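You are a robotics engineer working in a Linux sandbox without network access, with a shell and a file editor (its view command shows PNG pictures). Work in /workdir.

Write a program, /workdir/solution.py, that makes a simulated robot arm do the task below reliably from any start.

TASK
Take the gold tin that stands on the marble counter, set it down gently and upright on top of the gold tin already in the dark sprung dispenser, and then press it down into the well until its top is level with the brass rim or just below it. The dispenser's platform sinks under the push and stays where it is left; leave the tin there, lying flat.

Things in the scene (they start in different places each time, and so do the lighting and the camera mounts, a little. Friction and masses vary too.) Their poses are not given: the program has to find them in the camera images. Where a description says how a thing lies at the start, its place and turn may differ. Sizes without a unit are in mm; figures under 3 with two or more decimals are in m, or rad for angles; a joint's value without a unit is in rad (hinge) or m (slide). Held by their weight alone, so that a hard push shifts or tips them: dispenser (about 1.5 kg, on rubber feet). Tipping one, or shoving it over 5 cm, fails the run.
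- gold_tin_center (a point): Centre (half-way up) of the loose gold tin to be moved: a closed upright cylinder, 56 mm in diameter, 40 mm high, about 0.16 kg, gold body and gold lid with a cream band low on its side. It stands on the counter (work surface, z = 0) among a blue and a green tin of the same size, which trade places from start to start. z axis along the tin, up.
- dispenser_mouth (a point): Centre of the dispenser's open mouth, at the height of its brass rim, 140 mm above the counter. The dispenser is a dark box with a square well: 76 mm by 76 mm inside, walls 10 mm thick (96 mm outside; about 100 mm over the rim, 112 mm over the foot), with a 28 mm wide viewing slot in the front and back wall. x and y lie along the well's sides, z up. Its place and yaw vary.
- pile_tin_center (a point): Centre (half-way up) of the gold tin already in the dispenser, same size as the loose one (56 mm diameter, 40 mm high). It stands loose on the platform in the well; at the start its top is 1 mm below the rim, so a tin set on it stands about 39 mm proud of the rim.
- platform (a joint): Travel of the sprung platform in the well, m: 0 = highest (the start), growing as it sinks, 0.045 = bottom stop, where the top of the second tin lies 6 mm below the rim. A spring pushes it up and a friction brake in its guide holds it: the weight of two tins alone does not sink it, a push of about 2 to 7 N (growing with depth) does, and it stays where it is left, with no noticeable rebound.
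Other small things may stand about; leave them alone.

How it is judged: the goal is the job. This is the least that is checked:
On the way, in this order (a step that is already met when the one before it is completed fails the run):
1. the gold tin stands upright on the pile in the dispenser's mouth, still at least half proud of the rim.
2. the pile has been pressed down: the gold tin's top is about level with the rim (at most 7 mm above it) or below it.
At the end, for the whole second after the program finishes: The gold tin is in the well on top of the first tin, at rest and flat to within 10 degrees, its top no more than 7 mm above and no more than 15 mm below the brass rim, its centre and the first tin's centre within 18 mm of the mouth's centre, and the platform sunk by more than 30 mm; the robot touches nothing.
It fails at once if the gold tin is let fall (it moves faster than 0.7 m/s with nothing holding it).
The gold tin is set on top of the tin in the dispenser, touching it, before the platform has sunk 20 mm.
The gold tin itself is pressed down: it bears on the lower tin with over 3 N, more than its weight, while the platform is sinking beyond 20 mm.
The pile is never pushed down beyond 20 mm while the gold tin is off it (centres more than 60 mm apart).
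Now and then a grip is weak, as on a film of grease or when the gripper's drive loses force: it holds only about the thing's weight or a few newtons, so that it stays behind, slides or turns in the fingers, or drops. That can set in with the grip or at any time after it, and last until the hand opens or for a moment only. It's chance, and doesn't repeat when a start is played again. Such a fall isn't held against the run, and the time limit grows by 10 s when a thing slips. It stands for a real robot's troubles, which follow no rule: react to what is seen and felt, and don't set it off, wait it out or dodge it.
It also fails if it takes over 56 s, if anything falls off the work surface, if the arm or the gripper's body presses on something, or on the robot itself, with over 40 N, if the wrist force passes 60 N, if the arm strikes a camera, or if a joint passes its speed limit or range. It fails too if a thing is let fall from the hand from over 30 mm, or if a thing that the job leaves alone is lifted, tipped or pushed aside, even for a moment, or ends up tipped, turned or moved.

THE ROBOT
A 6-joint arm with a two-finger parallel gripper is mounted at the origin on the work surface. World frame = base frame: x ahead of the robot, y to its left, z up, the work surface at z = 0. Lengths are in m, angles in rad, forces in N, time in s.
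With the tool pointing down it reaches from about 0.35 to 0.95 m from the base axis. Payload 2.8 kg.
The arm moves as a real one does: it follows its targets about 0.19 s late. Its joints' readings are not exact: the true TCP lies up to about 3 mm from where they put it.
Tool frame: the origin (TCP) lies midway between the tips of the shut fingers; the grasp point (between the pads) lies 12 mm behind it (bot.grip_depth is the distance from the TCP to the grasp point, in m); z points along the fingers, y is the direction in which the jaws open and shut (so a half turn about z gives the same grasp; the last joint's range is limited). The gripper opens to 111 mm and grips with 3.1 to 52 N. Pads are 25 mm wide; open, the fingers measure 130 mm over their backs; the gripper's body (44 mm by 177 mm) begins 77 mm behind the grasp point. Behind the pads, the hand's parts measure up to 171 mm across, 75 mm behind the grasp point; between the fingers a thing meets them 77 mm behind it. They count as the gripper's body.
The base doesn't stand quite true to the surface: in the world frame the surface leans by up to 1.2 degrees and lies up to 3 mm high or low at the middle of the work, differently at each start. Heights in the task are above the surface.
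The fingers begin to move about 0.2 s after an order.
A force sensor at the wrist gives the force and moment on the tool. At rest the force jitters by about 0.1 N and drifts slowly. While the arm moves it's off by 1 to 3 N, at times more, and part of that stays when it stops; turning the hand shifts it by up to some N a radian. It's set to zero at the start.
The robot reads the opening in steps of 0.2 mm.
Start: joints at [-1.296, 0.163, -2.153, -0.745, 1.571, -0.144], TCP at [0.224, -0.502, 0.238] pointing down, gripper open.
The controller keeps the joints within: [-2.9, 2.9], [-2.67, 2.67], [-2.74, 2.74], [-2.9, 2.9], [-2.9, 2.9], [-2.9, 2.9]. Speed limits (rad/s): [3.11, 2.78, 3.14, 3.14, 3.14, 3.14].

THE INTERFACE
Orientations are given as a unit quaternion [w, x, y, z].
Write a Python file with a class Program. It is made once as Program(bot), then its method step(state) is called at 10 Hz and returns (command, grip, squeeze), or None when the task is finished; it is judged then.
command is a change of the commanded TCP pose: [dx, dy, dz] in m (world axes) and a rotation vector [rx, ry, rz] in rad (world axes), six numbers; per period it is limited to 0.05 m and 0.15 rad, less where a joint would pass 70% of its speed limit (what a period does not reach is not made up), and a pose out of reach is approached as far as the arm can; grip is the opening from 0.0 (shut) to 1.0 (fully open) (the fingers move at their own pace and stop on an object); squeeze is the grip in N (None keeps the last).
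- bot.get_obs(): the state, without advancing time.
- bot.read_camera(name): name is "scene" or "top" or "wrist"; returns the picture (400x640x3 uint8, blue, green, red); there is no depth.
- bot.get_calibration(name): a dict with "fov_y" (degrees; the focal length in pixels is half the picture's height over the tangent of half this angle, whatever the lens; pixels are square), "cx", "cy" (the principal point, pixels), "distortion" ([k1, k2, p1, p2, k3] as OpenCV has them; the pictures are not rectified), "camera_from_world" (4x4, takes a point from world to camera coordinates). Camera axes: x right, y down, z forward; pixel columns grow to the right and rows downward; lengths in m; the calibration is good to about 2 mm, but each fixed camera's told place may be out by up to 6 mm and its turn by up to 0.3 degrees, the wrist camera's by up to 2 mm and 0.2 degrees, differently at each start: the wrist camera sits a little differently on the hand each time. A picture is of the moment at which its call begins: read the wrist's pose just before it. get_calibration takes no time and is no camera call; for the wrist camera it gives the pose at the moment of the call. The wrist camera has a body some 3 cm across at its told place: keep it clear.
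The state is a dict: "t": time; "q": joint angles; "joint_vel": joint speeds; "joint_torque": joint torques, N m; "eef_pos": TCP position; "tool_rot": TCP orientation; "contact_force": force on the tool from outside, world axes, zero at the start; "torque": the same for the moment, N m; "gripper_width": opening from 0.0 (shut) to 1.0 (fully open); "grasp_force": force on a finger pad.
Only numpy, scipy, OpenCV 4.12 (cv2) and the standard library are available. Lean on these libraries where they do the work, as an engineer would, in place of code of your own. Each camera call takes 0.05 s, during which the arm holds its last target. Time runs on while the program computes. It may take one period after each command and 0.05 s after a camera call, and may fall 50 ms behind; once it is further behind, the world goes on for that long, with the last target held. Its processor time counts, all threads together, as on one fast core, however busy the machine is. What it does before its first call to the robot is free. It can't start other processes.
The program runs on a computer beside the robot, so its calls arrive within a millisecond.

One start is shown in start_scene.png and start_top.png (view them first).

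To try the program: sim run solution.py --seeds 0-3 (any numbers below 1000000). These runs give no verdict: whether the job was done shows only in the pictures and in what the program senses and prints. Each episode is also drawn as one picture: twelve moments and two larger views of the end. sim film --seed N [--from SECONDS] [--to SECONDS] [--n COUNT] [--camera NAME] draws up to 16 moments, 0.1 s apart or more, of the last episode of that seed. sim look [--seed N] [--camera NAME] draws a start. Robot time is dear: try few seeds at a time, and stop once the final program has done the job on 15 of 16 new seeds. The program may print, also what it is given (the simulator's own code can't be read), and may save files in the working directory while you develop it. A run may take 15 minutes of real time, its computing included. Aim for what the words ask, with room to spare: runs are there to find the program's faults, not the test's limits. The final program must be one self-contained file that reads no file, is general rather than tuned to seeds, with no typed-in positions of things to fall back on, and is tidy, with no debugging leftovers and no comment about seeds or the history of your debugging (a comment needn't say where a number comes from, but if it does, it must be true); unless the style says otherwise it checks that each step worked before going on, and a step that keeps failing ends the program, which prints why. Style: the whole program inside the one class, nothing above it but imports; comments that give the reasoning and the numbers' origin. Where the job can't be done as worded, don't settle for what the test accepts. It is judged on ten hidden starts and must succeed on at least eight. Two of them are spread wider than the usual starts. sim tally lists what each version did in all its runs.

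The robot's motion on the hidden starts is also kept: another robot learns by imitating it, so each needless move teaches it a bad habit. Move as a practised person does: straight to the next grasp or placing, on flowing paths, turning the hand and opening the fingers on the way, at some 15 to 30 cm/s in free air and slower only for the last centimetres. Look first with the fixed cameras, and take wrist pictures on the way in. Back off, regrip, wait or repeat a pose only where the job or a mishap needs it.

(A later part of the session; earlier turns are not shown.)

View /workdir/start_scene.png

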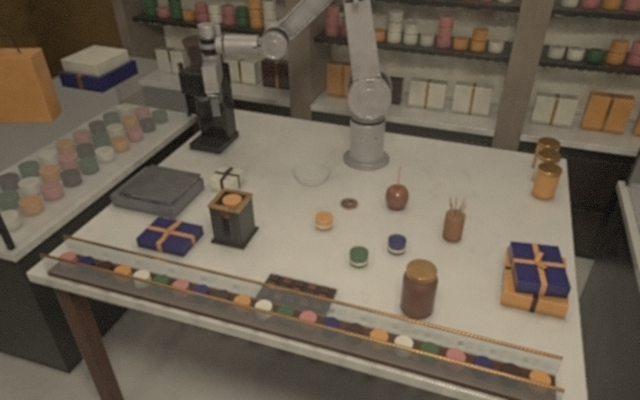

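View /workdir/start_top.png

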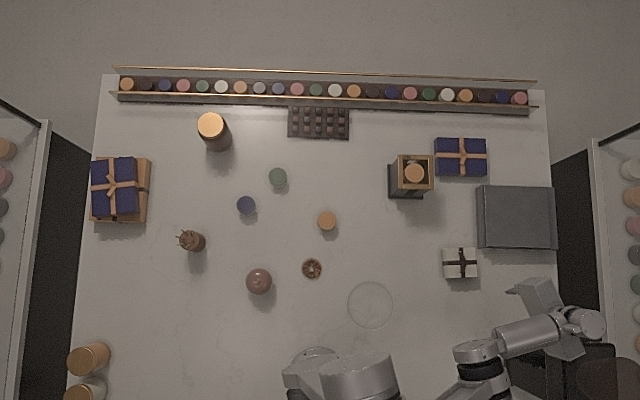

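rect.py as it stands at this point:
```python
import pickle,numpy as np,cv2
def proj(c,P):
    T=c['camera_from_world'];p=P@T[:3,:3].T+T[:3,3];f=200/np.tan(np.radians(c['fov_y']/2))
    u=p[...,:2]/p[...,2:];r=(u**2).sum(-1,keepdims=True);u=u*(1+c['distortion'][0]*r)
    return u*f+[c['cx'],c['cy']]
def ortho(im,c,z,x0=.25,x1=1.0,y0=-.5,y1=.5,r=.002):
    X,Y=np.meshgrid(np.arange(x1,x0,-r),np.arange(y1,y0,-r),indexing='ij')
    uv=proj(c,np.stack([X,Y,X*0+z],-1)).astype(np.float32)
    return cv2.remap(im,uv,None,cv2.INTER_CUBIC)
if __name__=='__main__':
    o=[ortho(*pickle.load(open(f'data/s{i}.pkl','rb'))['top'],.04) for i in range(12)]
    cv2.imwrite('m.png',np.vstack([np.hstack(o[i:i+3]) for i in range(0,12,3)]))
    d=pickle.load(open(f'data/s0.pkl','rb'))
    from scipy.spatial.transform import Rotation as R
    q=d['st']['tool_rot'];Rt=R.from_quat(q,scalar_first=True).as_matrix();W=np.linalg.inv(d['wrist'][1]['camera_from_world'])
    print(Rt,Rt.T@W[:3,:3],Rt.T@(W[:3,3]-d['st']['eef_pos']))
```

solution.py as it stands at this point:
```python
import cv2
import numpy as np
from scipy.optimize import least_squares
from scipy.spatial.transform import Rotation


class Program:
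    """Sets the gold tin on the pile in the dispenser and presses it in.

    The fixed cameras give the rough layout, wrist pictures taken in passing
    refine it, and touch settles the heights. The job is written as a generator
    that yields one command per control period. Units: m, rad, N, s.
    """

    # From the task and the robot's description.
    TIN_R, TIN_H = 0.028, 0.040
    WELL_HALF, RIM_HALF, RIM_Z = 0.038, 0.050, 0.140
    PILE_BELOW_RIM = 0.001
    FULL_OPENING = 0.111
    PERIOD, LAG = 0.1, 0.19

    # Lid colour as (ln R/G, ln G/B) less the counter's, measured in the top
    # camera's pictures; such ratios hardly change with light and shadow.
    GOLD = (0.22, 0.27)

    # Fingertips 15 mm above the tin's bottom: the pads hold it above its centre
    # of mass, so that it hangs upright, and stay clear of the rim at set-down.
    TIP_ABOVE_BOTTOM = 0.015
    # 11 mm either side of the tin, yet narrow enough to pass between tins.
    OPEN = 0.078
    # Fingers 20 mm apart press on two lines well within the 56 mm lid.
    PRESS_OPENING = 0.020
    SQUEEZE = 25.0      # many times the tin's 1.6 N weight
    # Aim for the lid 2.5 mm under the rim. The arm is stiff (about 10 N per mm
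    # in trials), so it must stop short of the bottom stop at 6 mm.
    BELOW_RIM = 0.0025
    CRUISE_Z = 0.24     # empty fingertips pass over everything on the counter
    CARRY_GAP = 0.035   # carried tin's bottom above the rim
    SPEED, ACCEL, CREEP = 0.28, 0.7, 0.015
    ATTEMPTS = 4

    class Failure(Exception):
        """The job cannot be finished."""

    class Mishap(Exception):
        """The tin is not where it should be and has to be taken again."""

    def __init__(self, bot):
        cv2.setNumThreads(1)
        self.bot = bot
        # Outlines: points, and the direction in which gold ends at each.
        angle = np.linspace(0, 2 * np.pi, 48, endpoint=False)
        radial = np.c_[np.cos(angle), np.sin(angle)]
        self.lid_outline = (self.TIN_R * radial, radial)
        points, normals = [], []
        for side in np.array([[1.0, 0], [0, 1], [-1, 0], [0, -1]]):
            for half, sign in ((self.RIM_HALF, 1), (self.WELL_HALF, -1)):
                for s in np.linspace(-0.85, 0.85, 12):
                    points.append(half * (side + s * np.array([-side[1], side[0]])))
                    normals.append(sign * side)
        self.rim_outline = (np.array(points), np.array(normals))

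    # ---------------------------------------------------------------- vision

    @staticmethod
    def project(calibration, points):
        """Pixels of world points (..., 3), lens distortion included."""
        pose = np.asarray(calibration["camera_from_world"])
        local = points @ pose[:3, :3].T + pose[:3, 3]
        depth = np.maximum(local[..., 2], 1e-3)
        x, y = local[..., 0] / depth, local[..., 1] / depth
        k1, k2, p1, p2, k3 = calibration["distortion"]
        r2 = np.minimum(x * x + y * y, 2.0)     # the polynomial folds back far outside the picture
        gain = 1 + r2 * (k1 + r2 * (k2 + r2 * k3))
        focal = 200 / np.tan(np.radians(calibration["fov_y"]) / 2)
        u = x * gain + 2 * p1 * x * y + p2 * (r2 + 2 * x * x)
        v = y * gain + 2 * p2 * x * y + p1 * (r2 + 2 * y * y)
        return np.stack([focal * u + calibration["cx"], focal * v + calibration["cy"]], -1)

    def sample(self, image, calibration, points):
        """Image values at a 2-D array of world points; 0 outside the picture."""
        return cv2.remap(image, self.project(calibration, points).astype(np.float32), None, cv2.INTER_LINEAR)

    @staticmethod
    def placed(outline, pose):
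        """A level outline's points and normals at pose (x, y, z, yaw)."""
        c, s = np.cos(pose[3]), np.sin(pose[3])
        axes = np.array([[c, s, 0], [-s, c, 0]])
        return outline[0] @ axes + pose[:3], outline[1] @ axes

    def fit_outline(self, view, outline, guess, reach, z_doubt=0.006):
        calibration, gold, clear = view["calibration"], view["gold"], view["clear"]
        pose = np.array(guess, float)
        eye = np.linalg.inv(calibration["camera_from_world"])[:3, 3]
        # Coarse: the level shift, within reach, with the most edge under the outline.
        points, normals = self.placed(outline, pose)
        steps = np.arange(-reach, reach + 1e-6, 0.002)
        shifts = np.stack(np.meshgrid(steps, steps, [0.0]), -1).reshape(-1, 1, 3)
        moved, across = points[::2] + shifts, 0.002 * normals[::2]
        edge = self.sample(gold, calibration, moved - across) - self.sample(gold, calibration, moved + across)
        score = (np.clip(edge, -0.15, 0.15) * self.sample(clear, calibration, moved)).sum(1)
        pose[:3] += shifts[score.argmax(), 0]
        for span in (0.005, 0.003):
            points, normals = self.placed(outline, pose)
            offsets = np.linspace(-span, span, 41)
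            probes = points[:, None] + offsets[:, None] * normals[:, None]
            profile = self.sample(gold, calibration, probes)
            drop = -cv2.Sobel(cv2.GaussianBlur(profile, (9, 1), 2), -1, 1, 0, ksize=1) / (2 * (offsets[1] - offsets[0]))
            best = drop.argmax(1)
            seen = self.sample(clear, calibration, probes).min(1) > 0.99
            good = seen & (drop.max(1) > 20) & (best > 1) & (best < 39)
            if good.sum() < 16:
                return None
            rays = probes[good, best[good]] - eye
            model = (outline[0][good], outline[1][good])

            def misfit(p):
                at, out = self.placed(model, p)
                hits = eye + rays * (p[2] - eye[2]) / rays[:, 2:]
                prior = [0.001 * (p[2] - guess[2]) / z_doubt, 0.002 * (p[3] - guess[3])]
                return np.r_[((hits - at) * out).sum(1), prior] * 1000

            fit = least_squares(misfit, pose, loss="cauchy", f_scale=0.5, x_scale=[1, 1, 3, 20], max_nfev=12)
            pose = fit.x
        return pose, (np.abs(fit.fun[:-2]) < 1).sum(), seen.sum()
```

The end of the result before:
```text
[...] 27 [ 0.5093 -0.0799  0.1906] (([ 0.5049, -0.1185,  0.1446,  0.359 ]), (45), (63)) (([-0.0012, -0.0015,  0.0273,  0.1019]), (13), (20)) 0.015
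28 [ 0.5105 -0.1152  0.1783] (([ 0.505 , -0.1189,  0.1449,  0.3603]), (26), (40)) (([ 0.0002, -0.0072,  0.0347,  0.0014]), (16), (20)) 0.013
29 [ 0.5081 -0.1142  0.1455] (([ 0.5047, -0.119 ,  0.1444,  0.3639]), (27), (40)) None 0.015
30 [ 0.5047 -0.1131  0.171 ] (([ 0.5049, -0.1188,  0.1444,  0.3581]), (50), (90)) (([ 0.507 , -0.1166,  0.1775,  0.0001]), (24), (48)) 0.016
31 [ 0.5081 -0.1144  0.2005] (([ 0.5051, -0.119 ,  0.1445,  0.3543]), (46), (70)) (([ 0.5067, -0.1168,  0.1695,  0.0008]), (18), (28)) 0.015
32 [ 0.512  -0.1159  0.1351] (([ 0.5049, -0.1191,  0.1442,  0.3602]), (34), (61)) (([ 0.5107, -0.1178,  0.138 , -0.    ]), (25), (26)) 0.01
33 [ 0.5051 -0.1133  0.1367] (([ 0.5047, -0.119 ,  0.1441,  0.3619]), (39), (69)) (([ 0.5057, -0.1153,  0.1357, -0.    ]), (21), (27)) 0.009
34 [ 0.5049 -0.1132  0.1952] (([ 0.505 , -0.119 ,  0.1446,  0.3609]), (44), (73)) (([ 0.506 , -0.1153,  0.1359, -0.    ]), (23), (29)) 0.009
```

```bash
cd /workdir; cat > t2.py <<'E'
from rect import *
o=[]
for k,i,p in((0,4,(.4616,-.17,.1415,-.483)),(0,27,(.4632,-.1685,.1415,-.483)),(6,26,(.505,-.1175,.142,.36)),(6,30,(.505,-.1188,.142,.36))):
    st,c,im=pickle.load(open(f'data/probe{k}.pkl','rb'))[1][i]
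    a,b=np.meshgrid(np.arange(-.06,.06,.00025),np.arange(-.06,.06,.00025));cs,sn=np.cos(p[3]),np.sin(p[3])
    uv=proj(c,np.dstack([p[0]+a*cs-b*sn,p[1]+a*sn+b*cs,a*0+p[2]])).astype(np.float32)
    r=cv2.remap(im,uv,None,cv2.INTER_CUBIC);f=r.astype(float)
    g=np.clip((f[...,2]-f[...,0]*1.13)*3,0,255).astype(np.uint8);g=np.dstack([g]*3)
    for x in(r,g):
      for h in(152,200):
        for s in (-1,1):
          for t in (-100,0,100): cv2.circle(x,(240+s*h,240+t),1,(255,0,0),-1);cv2.circle(x,(240+t,240+s*h),1,(255,0,0),-1)
    o.append(np.vstack([r,g]))
cv2.imwrite('m.png',np.hstack(o))
E
python3 t2.py
```

View /workdir/m.png

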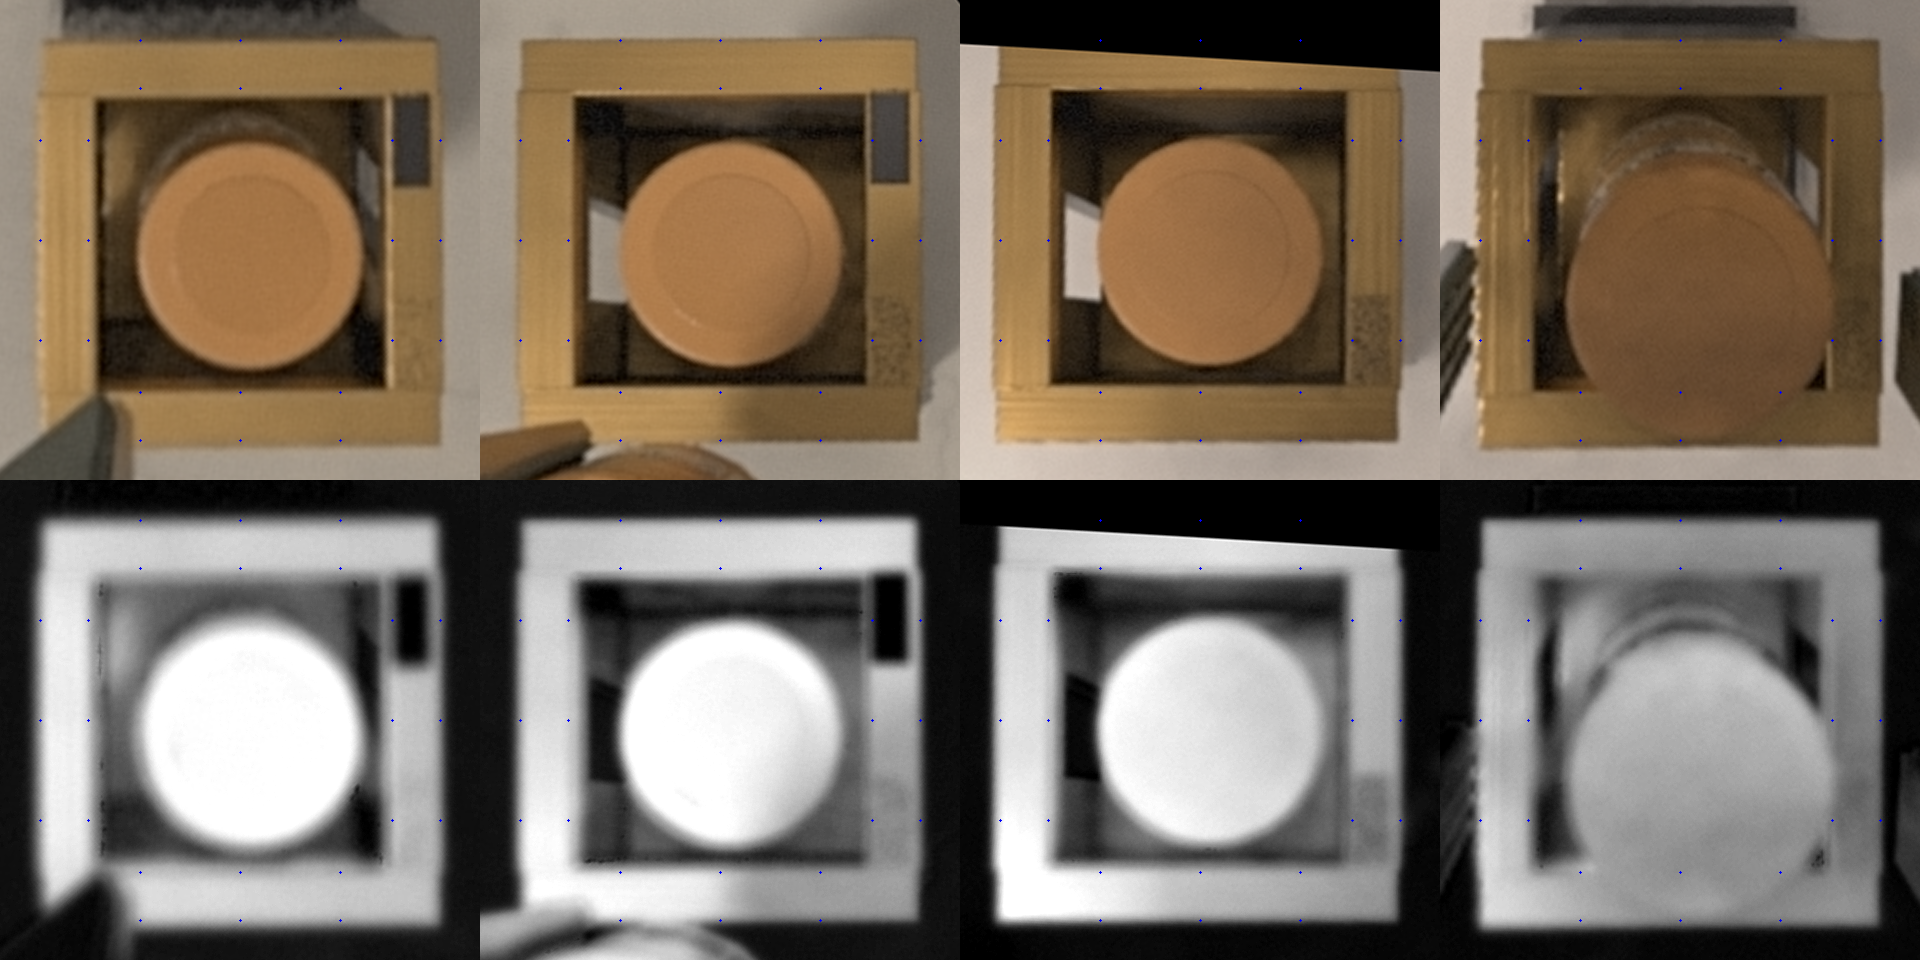

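```bash
cd /workdir; cat > solution.py <<'E'
import cv2
import numpy as np
from scipy.optimize import least_squares
from scipy.spatial.transform import Rotation


class Program:
    """Sets the gold tin on the pile in the dispenser and presses it in.

    The top camera gives the rough layout, wrist pictures taken in passing
    refine it, and touch settles the heights. The job is written as a generator
    that yields one command per control period. Units: m, rad, N, s.
    """

    # From the description of the task and the robot.
    TIN_R, TIN_H = 0.028, 0.040
    WELL_HALF, RIM_HALF, RIM_Z = 0.038, 0.050, 0.140
    PILE_BELOW_RIM = 0.001
    FULL_OPENING = 0.111
    PERIOD, CAMERA_TIME = 0.1, 0.05

    # Measured in wrist pictures: the brass overhangs the well a little.
    LIP_HALF = 0.0365
    # Lid colour as (ln R/G, ln G/B) less the counter's, measured in top
    # pictures; such ratios hardly change with light and shadow.
    GOLD = (0.22, 0.27)
    CELL = 0.003        # plan views; about one pixel of the top camera

    # Fingertips 15 mm above the tin's bottom: the pads hold it above its centre
    # of mass, so that it hangs upright, and stay clear of the rim at set-down.
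    TIP_ABOVE_BOTTOM = 0.015
    # 11 mm either side of the tin, yet narrow enough to pass between tins.
    OPEN = 0.078
    # Fingers 20 mm apart press on two lines well within the 56 mm lid.
    PRESS_OPENING = 0.020
    SQUEEZE = 25.0      # many times the tin's 1.6 N weight
    # Aim for the lid 2.5 mm under the rim. The arm is stiff (about 10 N per mm
    # in trials), so it must stop short of the bottom stop at 6 mm.
    BELOW_RIM = 0.0025
    CRUISE_Z = 0.24     # empty fingertips pass over the dispenser and the jar
    CARRY_GAP = 0.035   # carried tin's bottom above the rim, room for it to slide
    SPEED, ACCEL, BRAKE = 0.28, 0.7, 0.35
    # With the arm 0.2 s late, creeping overruns a touch by 3 to 4 mm, which
    # the sprung platform takes up.
    CREEP, PRESS_SPEED = 0.015, 0.035
    ATTEMPTS = 4
    UP = np.array([0.0, 0.0, 1.0])

    class Failure(Exception):
        """The job cannot be finished."""

    class Mishap(Exception):
        """The tin is not where it should be and has to be taken again."""

    def __init__(self, bot):
        cv2.setNumThreads(1)
        self.bot = bot
        # Outlines: points, and at each the direction in which the gold ends.
        angle = np.linspace(0, 2 * np.pi, 48, endpoint=False)
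        radial = np.c_[np.cos(angle), np.sin(angle)]
        self.lid_outline = (self.TIN_R * radial, radial)
        points, normals = [], []
        for side in np.array([[1.0, 0], [0, 1], [-1, 0], [0, -1]]):
            for half, sign in ((self.RIM_HALF, 1), (self.LIP_HALF, -1)):
                for s in np.linspace(-0.85, 0.85, 12):
                    points.append(half * (side + s * np.array([-side[1], side[0]])))
                    normals.append(sign * side)
        self.rim_outline = (np.array(points), np.array(normals))
        # Plan views cover the counter in front of the arm, as far as it reaches.
        x, y = np.meshgrid(np.arange(0.15, 0.98, self.CELL), np.arange(-0.6, 0.6, self.CELL), indexing="ij")
        self.grid = np.dstack([x, y, 0 * x]).astype(np.float32)
        self.in_reach = (np.hypot(x, y) > 0.28) & (np.hypot(x, y) < 0.95)

        self.state = None
        self.position = self.rotation = None    # the commanded pose
        self.opening = self.FULL_OPENING
        self.tin = None         # centre of the loose tin's lid
        self.in_hand = None     # the same relative to the TCP while it is held
        self.mouth = None       # x, y, z, yaw of the rim
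        self.job = self.run()

    def step(self, state):
        self.state = state
        command = next(self.job, None)
        if command is None:
            return None
        return command, self.opening / self.FULL_OPENING, self.SQUEEZE

    # --------------------------------------------------------------- the job

    def run(self):
        self.position = self.tcp
        self.rotation = Rotation.from_quat(self.state["tool_rot"], scalar_first=True)
        try:
            self.survey()
            for _ in range(self.ATTEMPTS):
                try:
                    if self.tin is None:
                        yield from self.search()
                    yield from self.pick()
                    yield from self.carry()
                    yield from self.set_down()
                    yield from self.let_go()
                    break
                except self.Mishap as mishap:
                    print(f"Taking the tin again: {mishap}.")
                    self.tin = self.in_hand = None
            else:
                raise self.Failure(f"the tin was not on the pile after {self.ATTEMPTS} attempts")
            yield from self.press()
        except self.Failure as failure:
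            print(f"Stopped: {failure}.")

    def survey(self):
        """Finds the dispenser, the tin and what stands round it from above."""
        for _ in range(self.ATTEMPTS):
            view = self.look("top")
            self.mouth = self.find_mouth(view)
            self.tin = None if self.mouth is None else self.find_tin(view)
            if self.tin is not None:
                self.map_obstacles(view)
                return
        raise self.Failure("the dispenser or the gold tin is not to be seen")

    def pick(self):
        """Flies to the tin, measuring the rim and the lid on the way, and grips it."""
        def grasp():
            goal = self.tin - (self.TIN_H - self.TIP_ABOVE_BOTTOM) * self.UP
            if self.over_dispenser(self.tin):
                goal[2] = max(goal[2], self.mouth[2] + 0.005)
            return goal

        # One picture early, to steer by, and one close, where the lid's size
        # gives its height to a millimetre or two.
        lid_heights, rim_wanted, lid_seen = [0.20, 0.10], True, False

        def watch():
            nonlocal rim_wanted, lid_seen
            near = np.linalg.norm((self.tcp - self.tin)[:2]) < 0.05
            if near and lid_heights and self.tcp[2] - grasp()[2] < lid_heights[0]:
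                lid_heights.pop(0)
                lid = self.fit_lid(self.look("wrist"), self.tin, 0.018)
                if lid is not None:
                    self.tin, lid_seen = lid, True
                elif not lid_heights and not lid_seen:
                    raise self.Mishap("the wrist camera does not see it")
            elif rim_wanted and self.rim_in_view() > 0.9:
                rim_wanted = not self.update_mouth(self.look("wrist"))
            if near and self.force > 15:
                raise self.Mishap("the fingers met something on the way down")

        self.opening = self.OPEN
        start, goal = self.position, grasp()
        if np.linalg.norm((goal - start)[:2]) > 0.03:
            level = max(self.CRUISE_Z, start[2])
            via = [np.r_[start[:2], level], np.r_[goal[:2], level]]
        else:
            via = [np.r_[goal[:2], max(start[2], goal[2] + 0.05)]]
        yield from self.move(via, grasp, self.choose_heading(), watch)

        # The fingers start as late as the arm arrives, so one period's wait is enough.
        yield from self.hold(1)
        self.opening = 0.0
        for _ in range(10):
            yield from self.hold(1)
            if self.state["grasp_force"] > self.SQUEEZE / 2:
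                break
        if abs(self.width - 2 * self.TIN_R) > 0.004:
            raise self.Mishap("the fingers did not close on its sides")
        if self.state["grasp_force"] < self.SQUEEZE / 2:
            raise self.Mishap("the grip is weak")
        self.in_hand = self.tin - self.tcp

    def carry(self):
        """Lifts the tin over the rim in one arc, to just above the pile."""
        def above_pile():
            lid = self.mouth[:3] + (self.TIN_H - self.PILE_BELOW_RIM + 0.004) * self.UP
            return lid - self.in_hand

        start, goal = self.position, above_pile()
        due = {"lifted", "rim", "arriving"}
        self.loads = []

        def watch():
            self.check_hold()
            self.loads.append(self.force)
            left = np.linalg.norm((self.tcp - goal)[:2])
            moments = {"lifted": self.tcp[2] > start[2] + 0.012,
                       "rim": "rim" in due and self.rim_in_view() > 0.9,
                       "arriving": left < 0.03}
            now = {name for name in due if moments[name]}
            if now:
                due.difference_update(now)
                view = self.look("wrist")
                self.update_in_hand(view)
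                if now - {"lifted"}:
                    self.update_mouth(view)

        level = goal[2] + self.CARRY_GAP
        yield from self.move([np.r_[start[:2], level], np.r_[goal[:2], level]], above_pile,
                             watch=watch, end_speed=self.CREEP)

    def set_down(self):
        """Lowers the tin until the pile is felt to take its weight."""
        # Touch adds the weight and the platform's resistance, 3.5 N or more.
        touch = yield from self.feel_down(np.median(self.loads[-12:]) + 2.3, 0.020, self.check_hold)
        if touch is None:
            raise self.Failure("the pile was not felt under the tin")
        self.touch_z = touch

    def let_go(self):
        """Opens, rises over the lid and checks that the tin will go into the well."""
        self.opening = self.OPEN
        yield from self.hold(2)
        expected = self.position + self.in_hand
        self.sunk = max(0.0, self.touch_z - self.position[2])
        self.tin, self.in_hand = expected, None
        seen = False

        def watch():
            nonlocal seen
            if not seen and self.width > self.OPEN - 0.006:
                view = self.look("wrist")
                lid = self.fit_lid(view, expected, 0.014, z_doubt=0.002, share=0.45)
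                if lid is not None:
                    self.tin, seen = lid, True
            # Ordered now, the fingers start when the tips are over the lid.
            if seen and self.position[2] > self.tin[2] + 0.004:
                self.opening = self.PRESS_OPENING

        yield from self.move([], lambda: self.tin + 0.010 * self.UP, watch=watch)
        if not seen:
            raise self.Mishap("it is not seen standing on the pile")
        if self.off_centre(self.tin) > self.WELL_HALF - self.TIN_R - 0.002:
            raise self.Mishap("it stands too near the well's wall")

    def press(self):
        """Pushes the lid to just under the rim, withdraws and looks at the result."""
        self.opening = self.PRESS_OPENING
        loads = []
        for _ in range(10):
            loads.append(self.force)
            if self.width < self.PRESS_OPENING + 0.045:
                break
            yield from self.hold(1)
        free = np.median(loads[-3:])
        touch = yield from self.feel_down(free + 1.8, 0.030)
        if touch is None:
            raise self.Failure("the lid was not felt under the fingers")
        # The two touches give the rim's height without the cameras.
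        rim_z = touch + self.sunk - (self.TIN_H - self.PILE_BELOW_RIM)
        print("DBG rim", rim_z, self.mouth[2], "sunk", self.sunk, "off", self.off_centre(self.tin), self.tin[2]-touch)
        goal = np.r_[self.position[:2], rim_z - self.BELOW_RIM]

        def resisted():     # the platform itself takes 7 N at most
            return self.force > free + 12

        yield from self.move([], lambda: goal, watch=resisted, speed=self.PRESS_SPEED, start_speed=self.CREEP,
                             brake=0.06)
        for _ in range(3):
            if resisted() or self.tcp[2] < goal[2] + 0.003:
                break
            yield from self.hold(1)
        clear = np.r_[goal[:2], rim_z + 0.05]
        yield from self.move([], lambda: clear)
        yield from self.hold(1)
        lid = self.fit_lid(self.look("wrist"), goal, 0.010, share=0.45)
        if lid is None:
            raise self.Failure("the pressed tin is not to be seen in the well")
        print(f"Done: the lid is {1000 * (self.mouth[2] - lid[2]):.0f} mm below the rim.", "DBG", self.off_centre(lid), lid[2]-goal[2])

    # --------------------------------------------------------------- mishaps

    def check_hold(self):
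        if self.width < 2 * self.TIN_R - 0.012:
            raise self.Mishap("it slid out of the fingers")

    def search(self):
        raise self.Failure("lost")
        yield

    # ---------------------------------------------------------------- motion

    @property
    def tcp(self):
        return np.array(self.state["eef_pos"])

    @property
    def width(self):
        return self.state["gripper_width"] * self.FULL_OPENING

    @property
    def force(self):
        """Upward force on the tool."""
        return self.state["contact_force"][2]

    @property
    def heading(self):
        """Direction of the tool's x axis, the side on which the camera sits."""
        ahead = self.rotation.apply([1, 0, 0])
        return np.arctan2(ahead[1], ahead[0])

    @staticmethod
    def pointing_down(heading):
        return Rotation.from_euler("xz", [np.pi, heading])

    def command(self, position, rotation):
        change = np.r_[position - self.position, (rotation * self.rotation.inv()).as_rotvec()]
        self.position, self.rotation = position, rotation
        return change

    def hold(self, periods):
        for _ in range(periods):
            yield np.zeros(6)

    @staticmethod
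    def rounded(corners):
        """Points along a polyline whose corners are cut by parabolas."""
        kept = [corners[0]]
        for corner in corners[1:-1]:
            if np.linalg.norm(corner - kept[-1]) > 0.008:
                kept.append(corner)
        kept.append(corners[-1])
        u = np.linspace(0, 1, 30)[:, None]
        pieces = [kept[0][None]]
        for i in range(1, len(kept) - 1):
            ends = []
            for j in (i - 1, i + 1):
                leg = kept[j] - kept[i]
                # The first and last 30% stay straight; a middle leg is shared by two corners.
                share = 0.7 if j in (0, len(kept) - 1) else 0.5
                ends.append(kept[i] + leg * min(share, 0.13 / max(np.linalg.norm(leg), 1e-9)))
            pieces.append((1 - u) ** 2 * ends[0] + 2 * u * (1 - u) * kept[i] + u ** 2 * ends[1])
        points = np.vstack(pieces + [kept[-1][None]])
        along = np.r_[0, np.cumsum(np.linalg.norm(np.diff(points, axis=0), axis=1) + 1e-9)]
        even = np.linspace(0, along[-1], max(20, int(along[-1] / 0.003)))
        return np.column_stack([np.interp(even, along, axis) for axis in points.T]), even

    def move(self, via, goal, heading=None, watch=None, speed=SPEED, start_speed=0.0, end_speed=0.0, brake=BRAKE):
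        """Flows past the points `via` to goal(), which may shift on the way.

        watch() is called every period; it ends the move by returning True.
        """
        planned = goal()
        points, along = self.rounded([self.position, *via, planned])
        ds = along[1]
        bend = np.linalg.norm(np.gradient(np.gradient(points, ds, axis=0), ds, axis=0), axis=1)
        limit = np.minimum(speed ** 2, self.ACCEL / (bend + 1e-9))
        limit[[0, -1]] = start_speed ** 2, end_speed ** 2
        gap = along[:, None] - along
        speeds = np.sqrt((limit + 2 * np.where(gap > 0, self.ACCEL * gap, -brake * gap)).min(1))
        times = np.r_[0, np.cumsum(2 * ds / (speeds[1:] + speeds[:-1]))]

        first = self.rotation
        turn = np.zeros(3) if heading is None else (self.pointing_down(heading) * first.inv()).as_rotvec()
        # The turn is over before the final descent, and stays under 1.2 rad/s.
        times *= max(1.0, 1.5 * np.linalg.norm(turn) / 1.2 / (0.65 * times[-1]))
        clock, shift = 0.0, np.zeros(3)
        while True:
            self.pictures = 0
            if watch and watch():
                return
            missing = goal() - planned - shift
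            if clock >= times[-1] and np.linalg.norm(missing) < 1e-4:
                return
            shift = shift + missing * min(1.0, 0.004 / (np.linalg.norm(missing) + 1e-9))
            # A picture holds the target for a moment; making that up keeps the pace even.
            clock += self.PERIOD + self.CAMERA_TIME * min(self.pictures, 1)
            i = min(np.searchsorted(times, clock), len(times) - 1) - 1
            dt, span = min(clock, times[-1]) - times[i], times[i + 1] - times[i]
            part = dt / span * (2 * speeds[i] + (speeds[i + 1] - speeds[i]) * dt / span) / (speeds[i] + speeds[i + 1])
            u = min(1.0, clock / (0.65 * times[-1]))
            yield self.command(points[i] + part * (points[i + 1] - points[i]) + shift,
                               Rotation.from_rotvec(turn * u * u * (3 - 2 * u)) * first)

    def feel_down(self, threshold, depth, check=None):
        """Creeps down until the force passes the threshold; returns the TCP's height at touch."""
        floor, before = self.position[2] - depth, self.tcp[2]
        while self.position[2] > floor:
            if check:
                check()
            # The reading is only trusted once the arm has slowed.
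            if self.force > threshold + (0 if abs(before - self.tcp[2]) < 0.004 else 2):
                return (before + self.tcp[2]) / 2
            before = self.tcp[2]
            yield self.command(self.position - self.CREEP * self.PERIOD * self.UP, self.rotation)
        return None

    def choose_heading(self):
        """The least turn of the hand that leaves room round the fingers and the body."""
        def block(xs, ys):
            return np.stack(np.meshgrid(np.linspace(*xs, 5), np.linspace(*ys, 13)), -1).reshape(-1, 2)

        finger = block((-0.013, 0.013), (self.OPEN / 2, self.OPEN / 2 + 0.014))
        fingers = np.vstack([finger, -finger])
        body = np.vstack([block((-0.022, 0.022), (-0.089, 0.089)), block((0.022, 0.090), (-0.030, 0.030))])

        def room(distances, shape, heading):
            spots = self.placed((shape, shape), np.r_[self.tin, heading])[0][:, :2]
            cells = np.rint((spots - self.grid[0, 0, :2]) / self.CELL).astype(int)
            return distances[tuple(np.clip(cells, 0, np.array(distances.shape) - 1).T)].min()

        def cost(heading):
            lack = (max(0, 0.020 - room(self.room_low, fingers, heading))
                    + max(0, 0.035 - room(self.room_high, body, heading)))
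            return abs(heading - self.heading) + 150 * lack     # 10 mm of room is worth 1.5 rad

        # Pointing down, the last joint's angle is the bearing from the base less the heading.
        bearings = np.array([np.arctan2(p[1], p[0]) for p in (self.tin, self.mouth)])
        headings = self.heading + np.radians(np.arange(-150, 151, 5))
        return min((h for h in headings if np.abs(bearings - h).max() < 2.7), key=cost)

    # ---------------------------------------------------------------- vision

    def look(self, camera):
        """A picture with its calibration, a map of how gold it is, and where it is unobstructed."""
        calibration = self.bot.get_calibration(camera)
        self.state = self.bot.get_obs()
        image = self.bot.read_camera(camera).astype(np.float32)
        self.pictures = 1
        # Most of every picture is the counter, which sets the white balance.
        image /= np.median(image[40:320:8, 120:520:8].reshape(-1, 3), axis=0) + 1
        clear = self.past_the_hand(calibration) if camera == "wrist" else np.ones(image.shape[:2], np.float32)
        return {"calibration": calibration, "image": image, "gold": image[..., 2] - image[..., 0], "clear": clear}

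    def past_the_hand(self, calibration):
        """1 where the wrist camera's view is not blocked by the hand or the held tin."""
        clear = np.ones((400, 640), np.float32)
        clear[320:] = 0     # the gripper's body
        tool, half = Rotation.from_quat(self.state["tool_rot"], scalar_first=True), self.width / 2
        for side in (1, -1):
            finger = np.meshgrid([-0.014, 0.014], [side * half, side * (half + 0.018)], [-0.09, 0.002])
            self.blank(clear, calibration, self.tcp + tool.apply(np.stack(finger, -1).reshape(-1, 3)))
        return clear

    def blank(self, mask, calibration, points):
        cv2.fillConvexPoly(mask, cv2.convexHull(self.project(calibration, points).astype(np.int32)), 0)

    def past_the_tin(self, clear, calibration):
        """The mask `clear` less what the held tin hides."""
        if self.in_hand is None:
            return clear
        clear = clear.copy()
        lid = np.c_[1.08 * self.lid_outline[0], np.zeros(48)] + self.tcp + self.in_hand
        self.blank(clear, calibration, np.vstack([lid, lid - self.TIN_H * self.UP]))
        return clear

    @staticmethod
    def project(calibration, points):
        """Pixels of world points (..., 3), lens distortion included."""
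        pose = np.asarray(calibration["camera_from_world"], np.float32)
        local = points.astype(np.float32) @ pose[:3, :3].T + pose[:3, 3]
        depth = np.maximum(local[..., 2], 1e-3)
        x, y = local[..., 0] / depth, local[..., 1] / depth
        k1, k2, p1, p2, k3 = map(float, calibration["distortion"])
        r2 = np.minimum(x * x + y * y, 2.0)     # the polynomial folds back far outside the picture
        gain = 1 + r2 * (k1 + r2 * (k2 + r2 * k3))
        focal = float(200 / np.tan(np.radians(calibration["fov_y"]) / 2))
        u = x * gain + 2 * p1 * x * y + p2 * (r2 + 2 * x * x)
        v = y * gain + 2 * p2 * x * y + p1 * (r2 + 2 * y * y)
        return np.stack([focal * u + float(calibration["cx"]), focal * v + float(calibration["cy"])], -1)

    def sample(self, image, calibration, points):
        """Image values at a 2-D array of world points; 0 outside the picture."""
        return cv2.remap(image, self.project(calibration, points), None, cv2.INTER_LINEAR)

    def plan_view(self, view, z):
        """The level plane at height z as maps of ln R/G, ln G/B, ln G and likeness to the lid's gold."""
        blue, green, red = cv2.split(np.log(self.sample(view["image"], view["calibration"], self.grid + z * self.UP) + 0.03))
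        redness, yellowness = red - green, green - blue
        gold = np.exp(-((redness - self.GOLD[0]) ** 2 + (yellowness - self.GOLD[1]) ** 2) / (2 * 0.07 ** 2))
        return redness, yellowness, green, gold

    def ring_mean(self, plan, inner, outer):
        n = int(outer / self.CELL)
        radius = np.hypot(*np.mgrid[-n:n + 1, -n:n + 1]) * self.CELL
        kernel = ((radius >= inner) & (radius <= outer)).astype(np.float32)
        return cv2.filter2D(plan, -1, kernel / kernel.sum())

    def best_spot(self, score, z, least):
        score = np.where(self.in_reach, score, -1)
        best = np.unravel_index(score.argmax(), score.shape)
        return self.grid[best] + z * self.UP if score[best] > least else None

    def find_tin(self, view):
        """An evenly gold disc of the lid's size with bare counter round it."""
        redness, yellowness, light, gold = self.plan_view(view, self.TIN_H)
        coloured = np.minimum(np.hypot(redness, yellowness) / 0.2, 1)
        mottle = np.sqrt(np.abs(self.ring_mean(light ** 2, 0, 0.020) - self.ring_mean(light, 0, 0.020) ** 2))
        score = self.ring_mean(gold, 0, 0.024) - self.ring_mean(coloured, 0.036, 0.046) - 2 * mottle
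        # In trials the tin scored over 0.6 and nothing else over 0.35.
        return self.best_spot(score, self.TIN_H, 0.38)

    def find_mouth(self, view):
        """A gold disc, a dark gap round it, a brass frame, and no brass beyond."""
        _, yellowness, light, gold = self.plan_view(view, self.RIM_Z)
        brass = np.clip(yellowness / 0.2, 0, 1)
        score = np.minimum.reduce([
            self.ring_mean(gold, 0, 0.022),
            2 * (self.ring_mean(light, 0, 0.024) - self.ring_mean(light, 0.031, 0.038)),
            self.ring_mean(brass, 0.040, 0.050),
            1 - self.ring_mean(brass, 0.075, 0.085)])
        # In trials the dispenser scored over 0.8 and nothing else over 0.6.
        centre = self.best_spot(score, self.RIM_Z, 0.55)
        if centre is None:
            return None
        tries = [self.best_shift(view, self.rim_outline, np.r_[centre, yaw], 0.008)
                 for yaw in np.radians(np.arange(-45, 45, 5))]
        return max(tries, key=lambda found: found[1])[0]

    def map_obstacles(self, view):
        """Distances to the nearest thing at the fingers' level and at the body's."""
        def distances(z, counts):
            redness, yellowness, light, _ = self.plan_view(view, z)
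            thing = ((np.hypot(redness, yellowness) > 0.12) | (light < -0.9)) & counts(redness)
            thing &= np.linalg.norm(self.grid[..., :2] - self.tin[:2], axis=2) > 0.042 + 0.25 * (z - self.TIN_H)
            thing = cv2.morphologyEx(thing.astype(np.uint8), cv2.MORPH_OPEN, np.ones((3, 3), np.uint8))
            return self.CELL * (cv2.distanceTransform(1 - thing, cv2.DIST_L2, 5) - cv2.distanceTransform(thing, cv2.DIST_L2, 5))

        self.room_low = distances(self.TIN_H, lambda redness: True)
        # The body comes down to 0.10 m, over the blue and green tins; anything
        # of another colour is taken to be tall.
        self.room_high = distances(0.10, lambda redness: redness > -0.03)

    @staticmethod
    def placed(outline, pose):
        """A level outline's points and normals at pose (x, y, z, yaw)."""
        c, s = np.cos(pose[3]), np.sin(pose[3])
        axes = np.array([[c, s, 0], [-s, c, 0]])
        return outline[0] @ axes + pose[:3], outline[1] @ axes

    def best_shift(self, view, outline, pose, reach):
        """The level shift of the pose with the most edge under the outline, and its score."""
        points, normals = self.placed(outline, pose)
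        steps = np.arange(-reach, reach + 1e-6, 0.002)
        shifts = np.stack(np.meshgrid(steps, steps, [0.0]), -1).reshape(-1, 1, 3)
        moved, across = points[::2] + shifts, 0.0025 * normals[::2]
        inside, outside = (self.sample(view["gold"], view["calibration"], moved + s * across) for s in (-1, 1))
        seen = self.sample(view["clear"], view["calibration"], moved)
        score = (np.clip(inside - outside, -0.2, 0.2) * seen).sum(1)
        return pose + np.r_[shifts[score.argmax(), 0], 0], score.max()

    def fit_outline(self, view, outline, guess, reach, z_doubt, share):
        """Fits a level outline to the gold's edges; its apparent size gives the height.

        Returns None unless `share` of the points in view lie within 1 mm of an edge.
        """
        calibration = view["calibration"]
        eye = np.linalg.inv(calibration["camera_from_world"])[:3, 3]
        pose = self.best_shift(view, outline, guess, reach)[0]
        units = np.array([0.001, 0.001, 0.004, 0.02])   # each moves the outline about 1 mm
        for span in (0.005, 0.003):
            points, normals = self.placed(outline, pose)
            offsets = np.linspace(-span, span, 41)
            probes = points[:, None] + offsets[:, None] * normals[:, None]
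            profiles = cv2.GaussianBlur(self.sample(view["gold"], calibration, probes), (9, 1), 2)
            drop = -np.gradient(profiles, offsets, axis=1)
            best = drop.argmax(1)
            seen = self.sample(view["clear"], calibration, probes).min(1) > 0.99
            good = seen & (drop.max(1) > 15) & (best > 1) & (best < 39)
            if good.sum() < 14:
                return None
            rays, model = probes[good, best[good]] - eye, (outline[0][good], outline[1][good])

            def misfit(change):
                trial = pose + change * units
                at, out = self.placed(model, trial)
                hits = eye + rays * (trial[2] - eye[2]) / rays[:, 2:]
                # Weak priors; a lid's yaw would otherwise be free.
                return np.r_[1000 * ((hits - at) * out).sum(1), 0.5 * (trial[2] - guess[2]) / z_doubt, 0.3 * change[3]]

            fit = least_squares(misfit, np.zeros(4), loss="cauchy", f_scale=0.5, max_nfev=12, xtol=1e-2)
            pose = pose + fit.x * units
        self.dbg = ((np.abs(fit.fun[:-2]) < 1).sum(), seen.sum())
        return pose if (np.abs(fit.fun[:-2]) < 1).sum() >= share * seen.sum() else None

    def fit_lid(self, view, guess, reach, z_doubt=0.006, share=0.7):
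        pose = self.fit_outline(view, self.lid_outline, np.r_[guess, 0], reach, z_doubt, share)
        return None if pose is None else pose[:3]

    def update_in_hand(self, view):
        lid = self.fit_lid(view, self.tcp + self.in_hand, 0.008, share=0.6)
        if lid is not None:
            self.in_hand = lid - self.tcp

    def update_mouth(self, view):
        view = dict(view, clear=self.past_the_tin(view["clear"], view["calibration"]))
        pose = self.fit_outline(view, self.rim_outline, self.mouth, 0.020, 0.004, 0.55)
        if pose is not None:
            self.mouth = pose
        return pose is not None

    def rim_in_view(self):
        """The share of the rim that a wrist picture would show now."""
        calibration = self.bot.get_calibration("wrist")
        clear = self.past_the_tin(self.past_the_hand(calibration), calibration)
        return self.sample(clear, calibration, self.placed(self.rim_outline, self.mouth)[0][None]).mean()

    def off_centre(self, point):
        """Distance from the mouth's centre towards the nearest wall."""
        return np.abs(Rotation.from_euler("z", -self.mouth[3]).apply(point - self.mouth[:3])[:2]).max()

    def over_dispenser(self, point):
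        return self.off_centre(point) < self.RIM_HALF
E
cat > mkdev.py <<'E'
import sys
src=open('/workdir/solution.py').read().replace('class Program:','class Base:')
src+='''
import pickle,os,time
np.set_printoptions(precision=4,suppress=True)
class Program(Base):
    def __init__(s,bot):
        super().__init__(bot); s.log=[]; s.pics=[]
    def look(s,cam):
        v=super().look(cam); s.pics.append((cam,s.state,v['calibration'],v['image'],s.in_hand)); return v
    def fit_outline(s,view,outline,guess,*a,**k):
        r=super().fit_outline(view,outline,guess,*a,**k)
        s.notes=getattr(s,'notes',[]); s.notes.append('%.2f %s guess %s -> %s %s tcp %s'%(s.state['t'],'lid' if outline is s.lid_outline else 'rim',guess,r,np.array(getattr(s,'dbg',0)),s.tcp))
        return r
    def step(s,st):
        r=super().step(st)
        s.log.append(dict(st,cmd=s.position,op=s.opening,hd=s.heading))
        if r is None or (st['t']>50 and len(s.log)%10==0):
            pics=[(c,t,k,np.clip(i*140,0,255).astype(np.uint8),h) for c,t,k,i,h in s.pics]
            n=len([f for f in os.listdir('/workdir/runs')])
            s.fn=getattr(s,'fn','/workdir/runs/r%d.pkl'%n)
            pickle.dump((s.log,pics,getattr(s,'notes',[])),open(s.fn,'wb')); print(s.fn)
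        return r
'''
if len(sys.argv)>1: src+=open(sys.argv[1]).read()
open('/workdir/dev.py','w').write(src)
E
cat > v.py <<'E'
import pickle,sys,numpy as np,cv2
np.set_printoptions(precision=4,suppress=True,linewidth=200)
log,pics,notes=pickle.load(open(f'runs/r{sys.argv[1]}.pkl','rb'))
if len(sys.argv)>2:
  for s in log:
    if float(sys.argv[2])<=s['t']<=float(sys.argv[3]): print('%.2f'%s['t'],s.get('cmd'),s['eef_pos'],s['contact_force'].round(1),'%.0f %.1f %.1f h%.0f'%(s['op']*1000,s['gripper_width']*111,s['grasp_force'],np.degrees(s['hd'])))
print('\n'.join(notes))
o=[cv2.putText(cv2.resize(p[3],(480,300)),'%d %.1f'%(i,p[1]['t']),(5,20),0,.6,(0,0,255),2) for i,p in enumerate(pics)]
while len(o)%4:o.append(o[0]*0)
cv2.imwrite('m.png',np.vstack([np.hstack(o[i:i+4]) for i in range(0,len(o),4)]))
E
cat > off.py <<'E'
import pickle,time,glob,numpy as np,cv2
from solution import *
np.set_printoptions(precision=3,suppress=True)
class Bot:
    def get_calibration(s,n):return s.d[n][1]
    def read_camera(s,n):return s.d[n][0]
    def get_obs(s):return s.d['st']
o=[]
for i in range(12):
    b=Bot();b.d=pickle.load(open(f'data/s{i}.pkl','rb'));P=Program(b);P.state=b.d['st']
    P.rotation=Rotation.from_quat(P.state['tool_rot'],scalar_first=True)
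    t=time.time();P.survey();h=P.choose_heading();print(i,P.tin,P.mouth,round(np.degrees(h)),round(time.time()-t,3))
    im=np.clip(P.sample(P.look('top')['image'],b.d['top'][1],P.grid+[0,0,.04])*140,0,255).astype(np.uint8)
    im[P.room_high<0,2]=255;im[P.room_low<0,0]=255
    c=lambda p:tuple(np.rint((p[:2]-P.grid[0,0,:2])/P.CELL).astype(int)[::-1].tolist())
    y=np.array([-np.sin(h),np.cos(h),0]);x=np.array([np.cos(h),np.sin(h),0])
    cv2.line(im,c(P.tin-.089*y),c(P.tin+.089*y),(0,255,0));cv2.line(im,c(P.tin),c(P.tin+.09*x),(0,255,0))
    o.append(im[::-1,::-1])
cv2.imwrite('m.png',np.vstack([np.hstack(o[i:i+4]) for i in range(0,12,4)]))
E
mkdir -p runs; python3 off.py
```

View /workdir/m.png

```text
0 [0.624 0.324 0.04 ] [ 0.466 -0.166  0.14  -0.524] -96 0.263
1 [0.462 0.132 0.04 ] [ 0.605 -0.045  0.14   0.436] -66 0.247
2 [0.618 0.075 0.04 ] [ 0.522 -0.103  0.14  -0.087] -141 0.247
3 [0.549 0.045 0.04 ] [ 0.569 -0.312  0.14   0.087] -66 0.243
4 [0.57  0.261 0.04 ] [ 0.554 -0.111  0.14  -0.436] -66 0.242
5 [0.39  0.201 0.04 ] [ 0.565 -0.185  0.14  -0.175] -66 0.243
6 [0.528 0.162 0.04 ] [ 0.509 -0.118  0.14   0.349] -71 0.255
7 [0.51  0.147 0.04 ] [ 0.55  -0.109  0.14  -0.262] -66 0.237
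8 [0.426 0.093 0.04 ] [ 0.563 -0.158  0.14   0.262] -11 0.241
9 [0.603 0.366 0.04 ] [ 0.509 -0.18   0.14   0.262] -66 0.247
10 [0.447 0.111 0.04 ] [ 0.555 -0.189  0.14  -0.349] -86 0.249
11 [0.603 0.336 0.04 ] [ 0.362 -0.254  0.14  -0.524] -66 0.322
```

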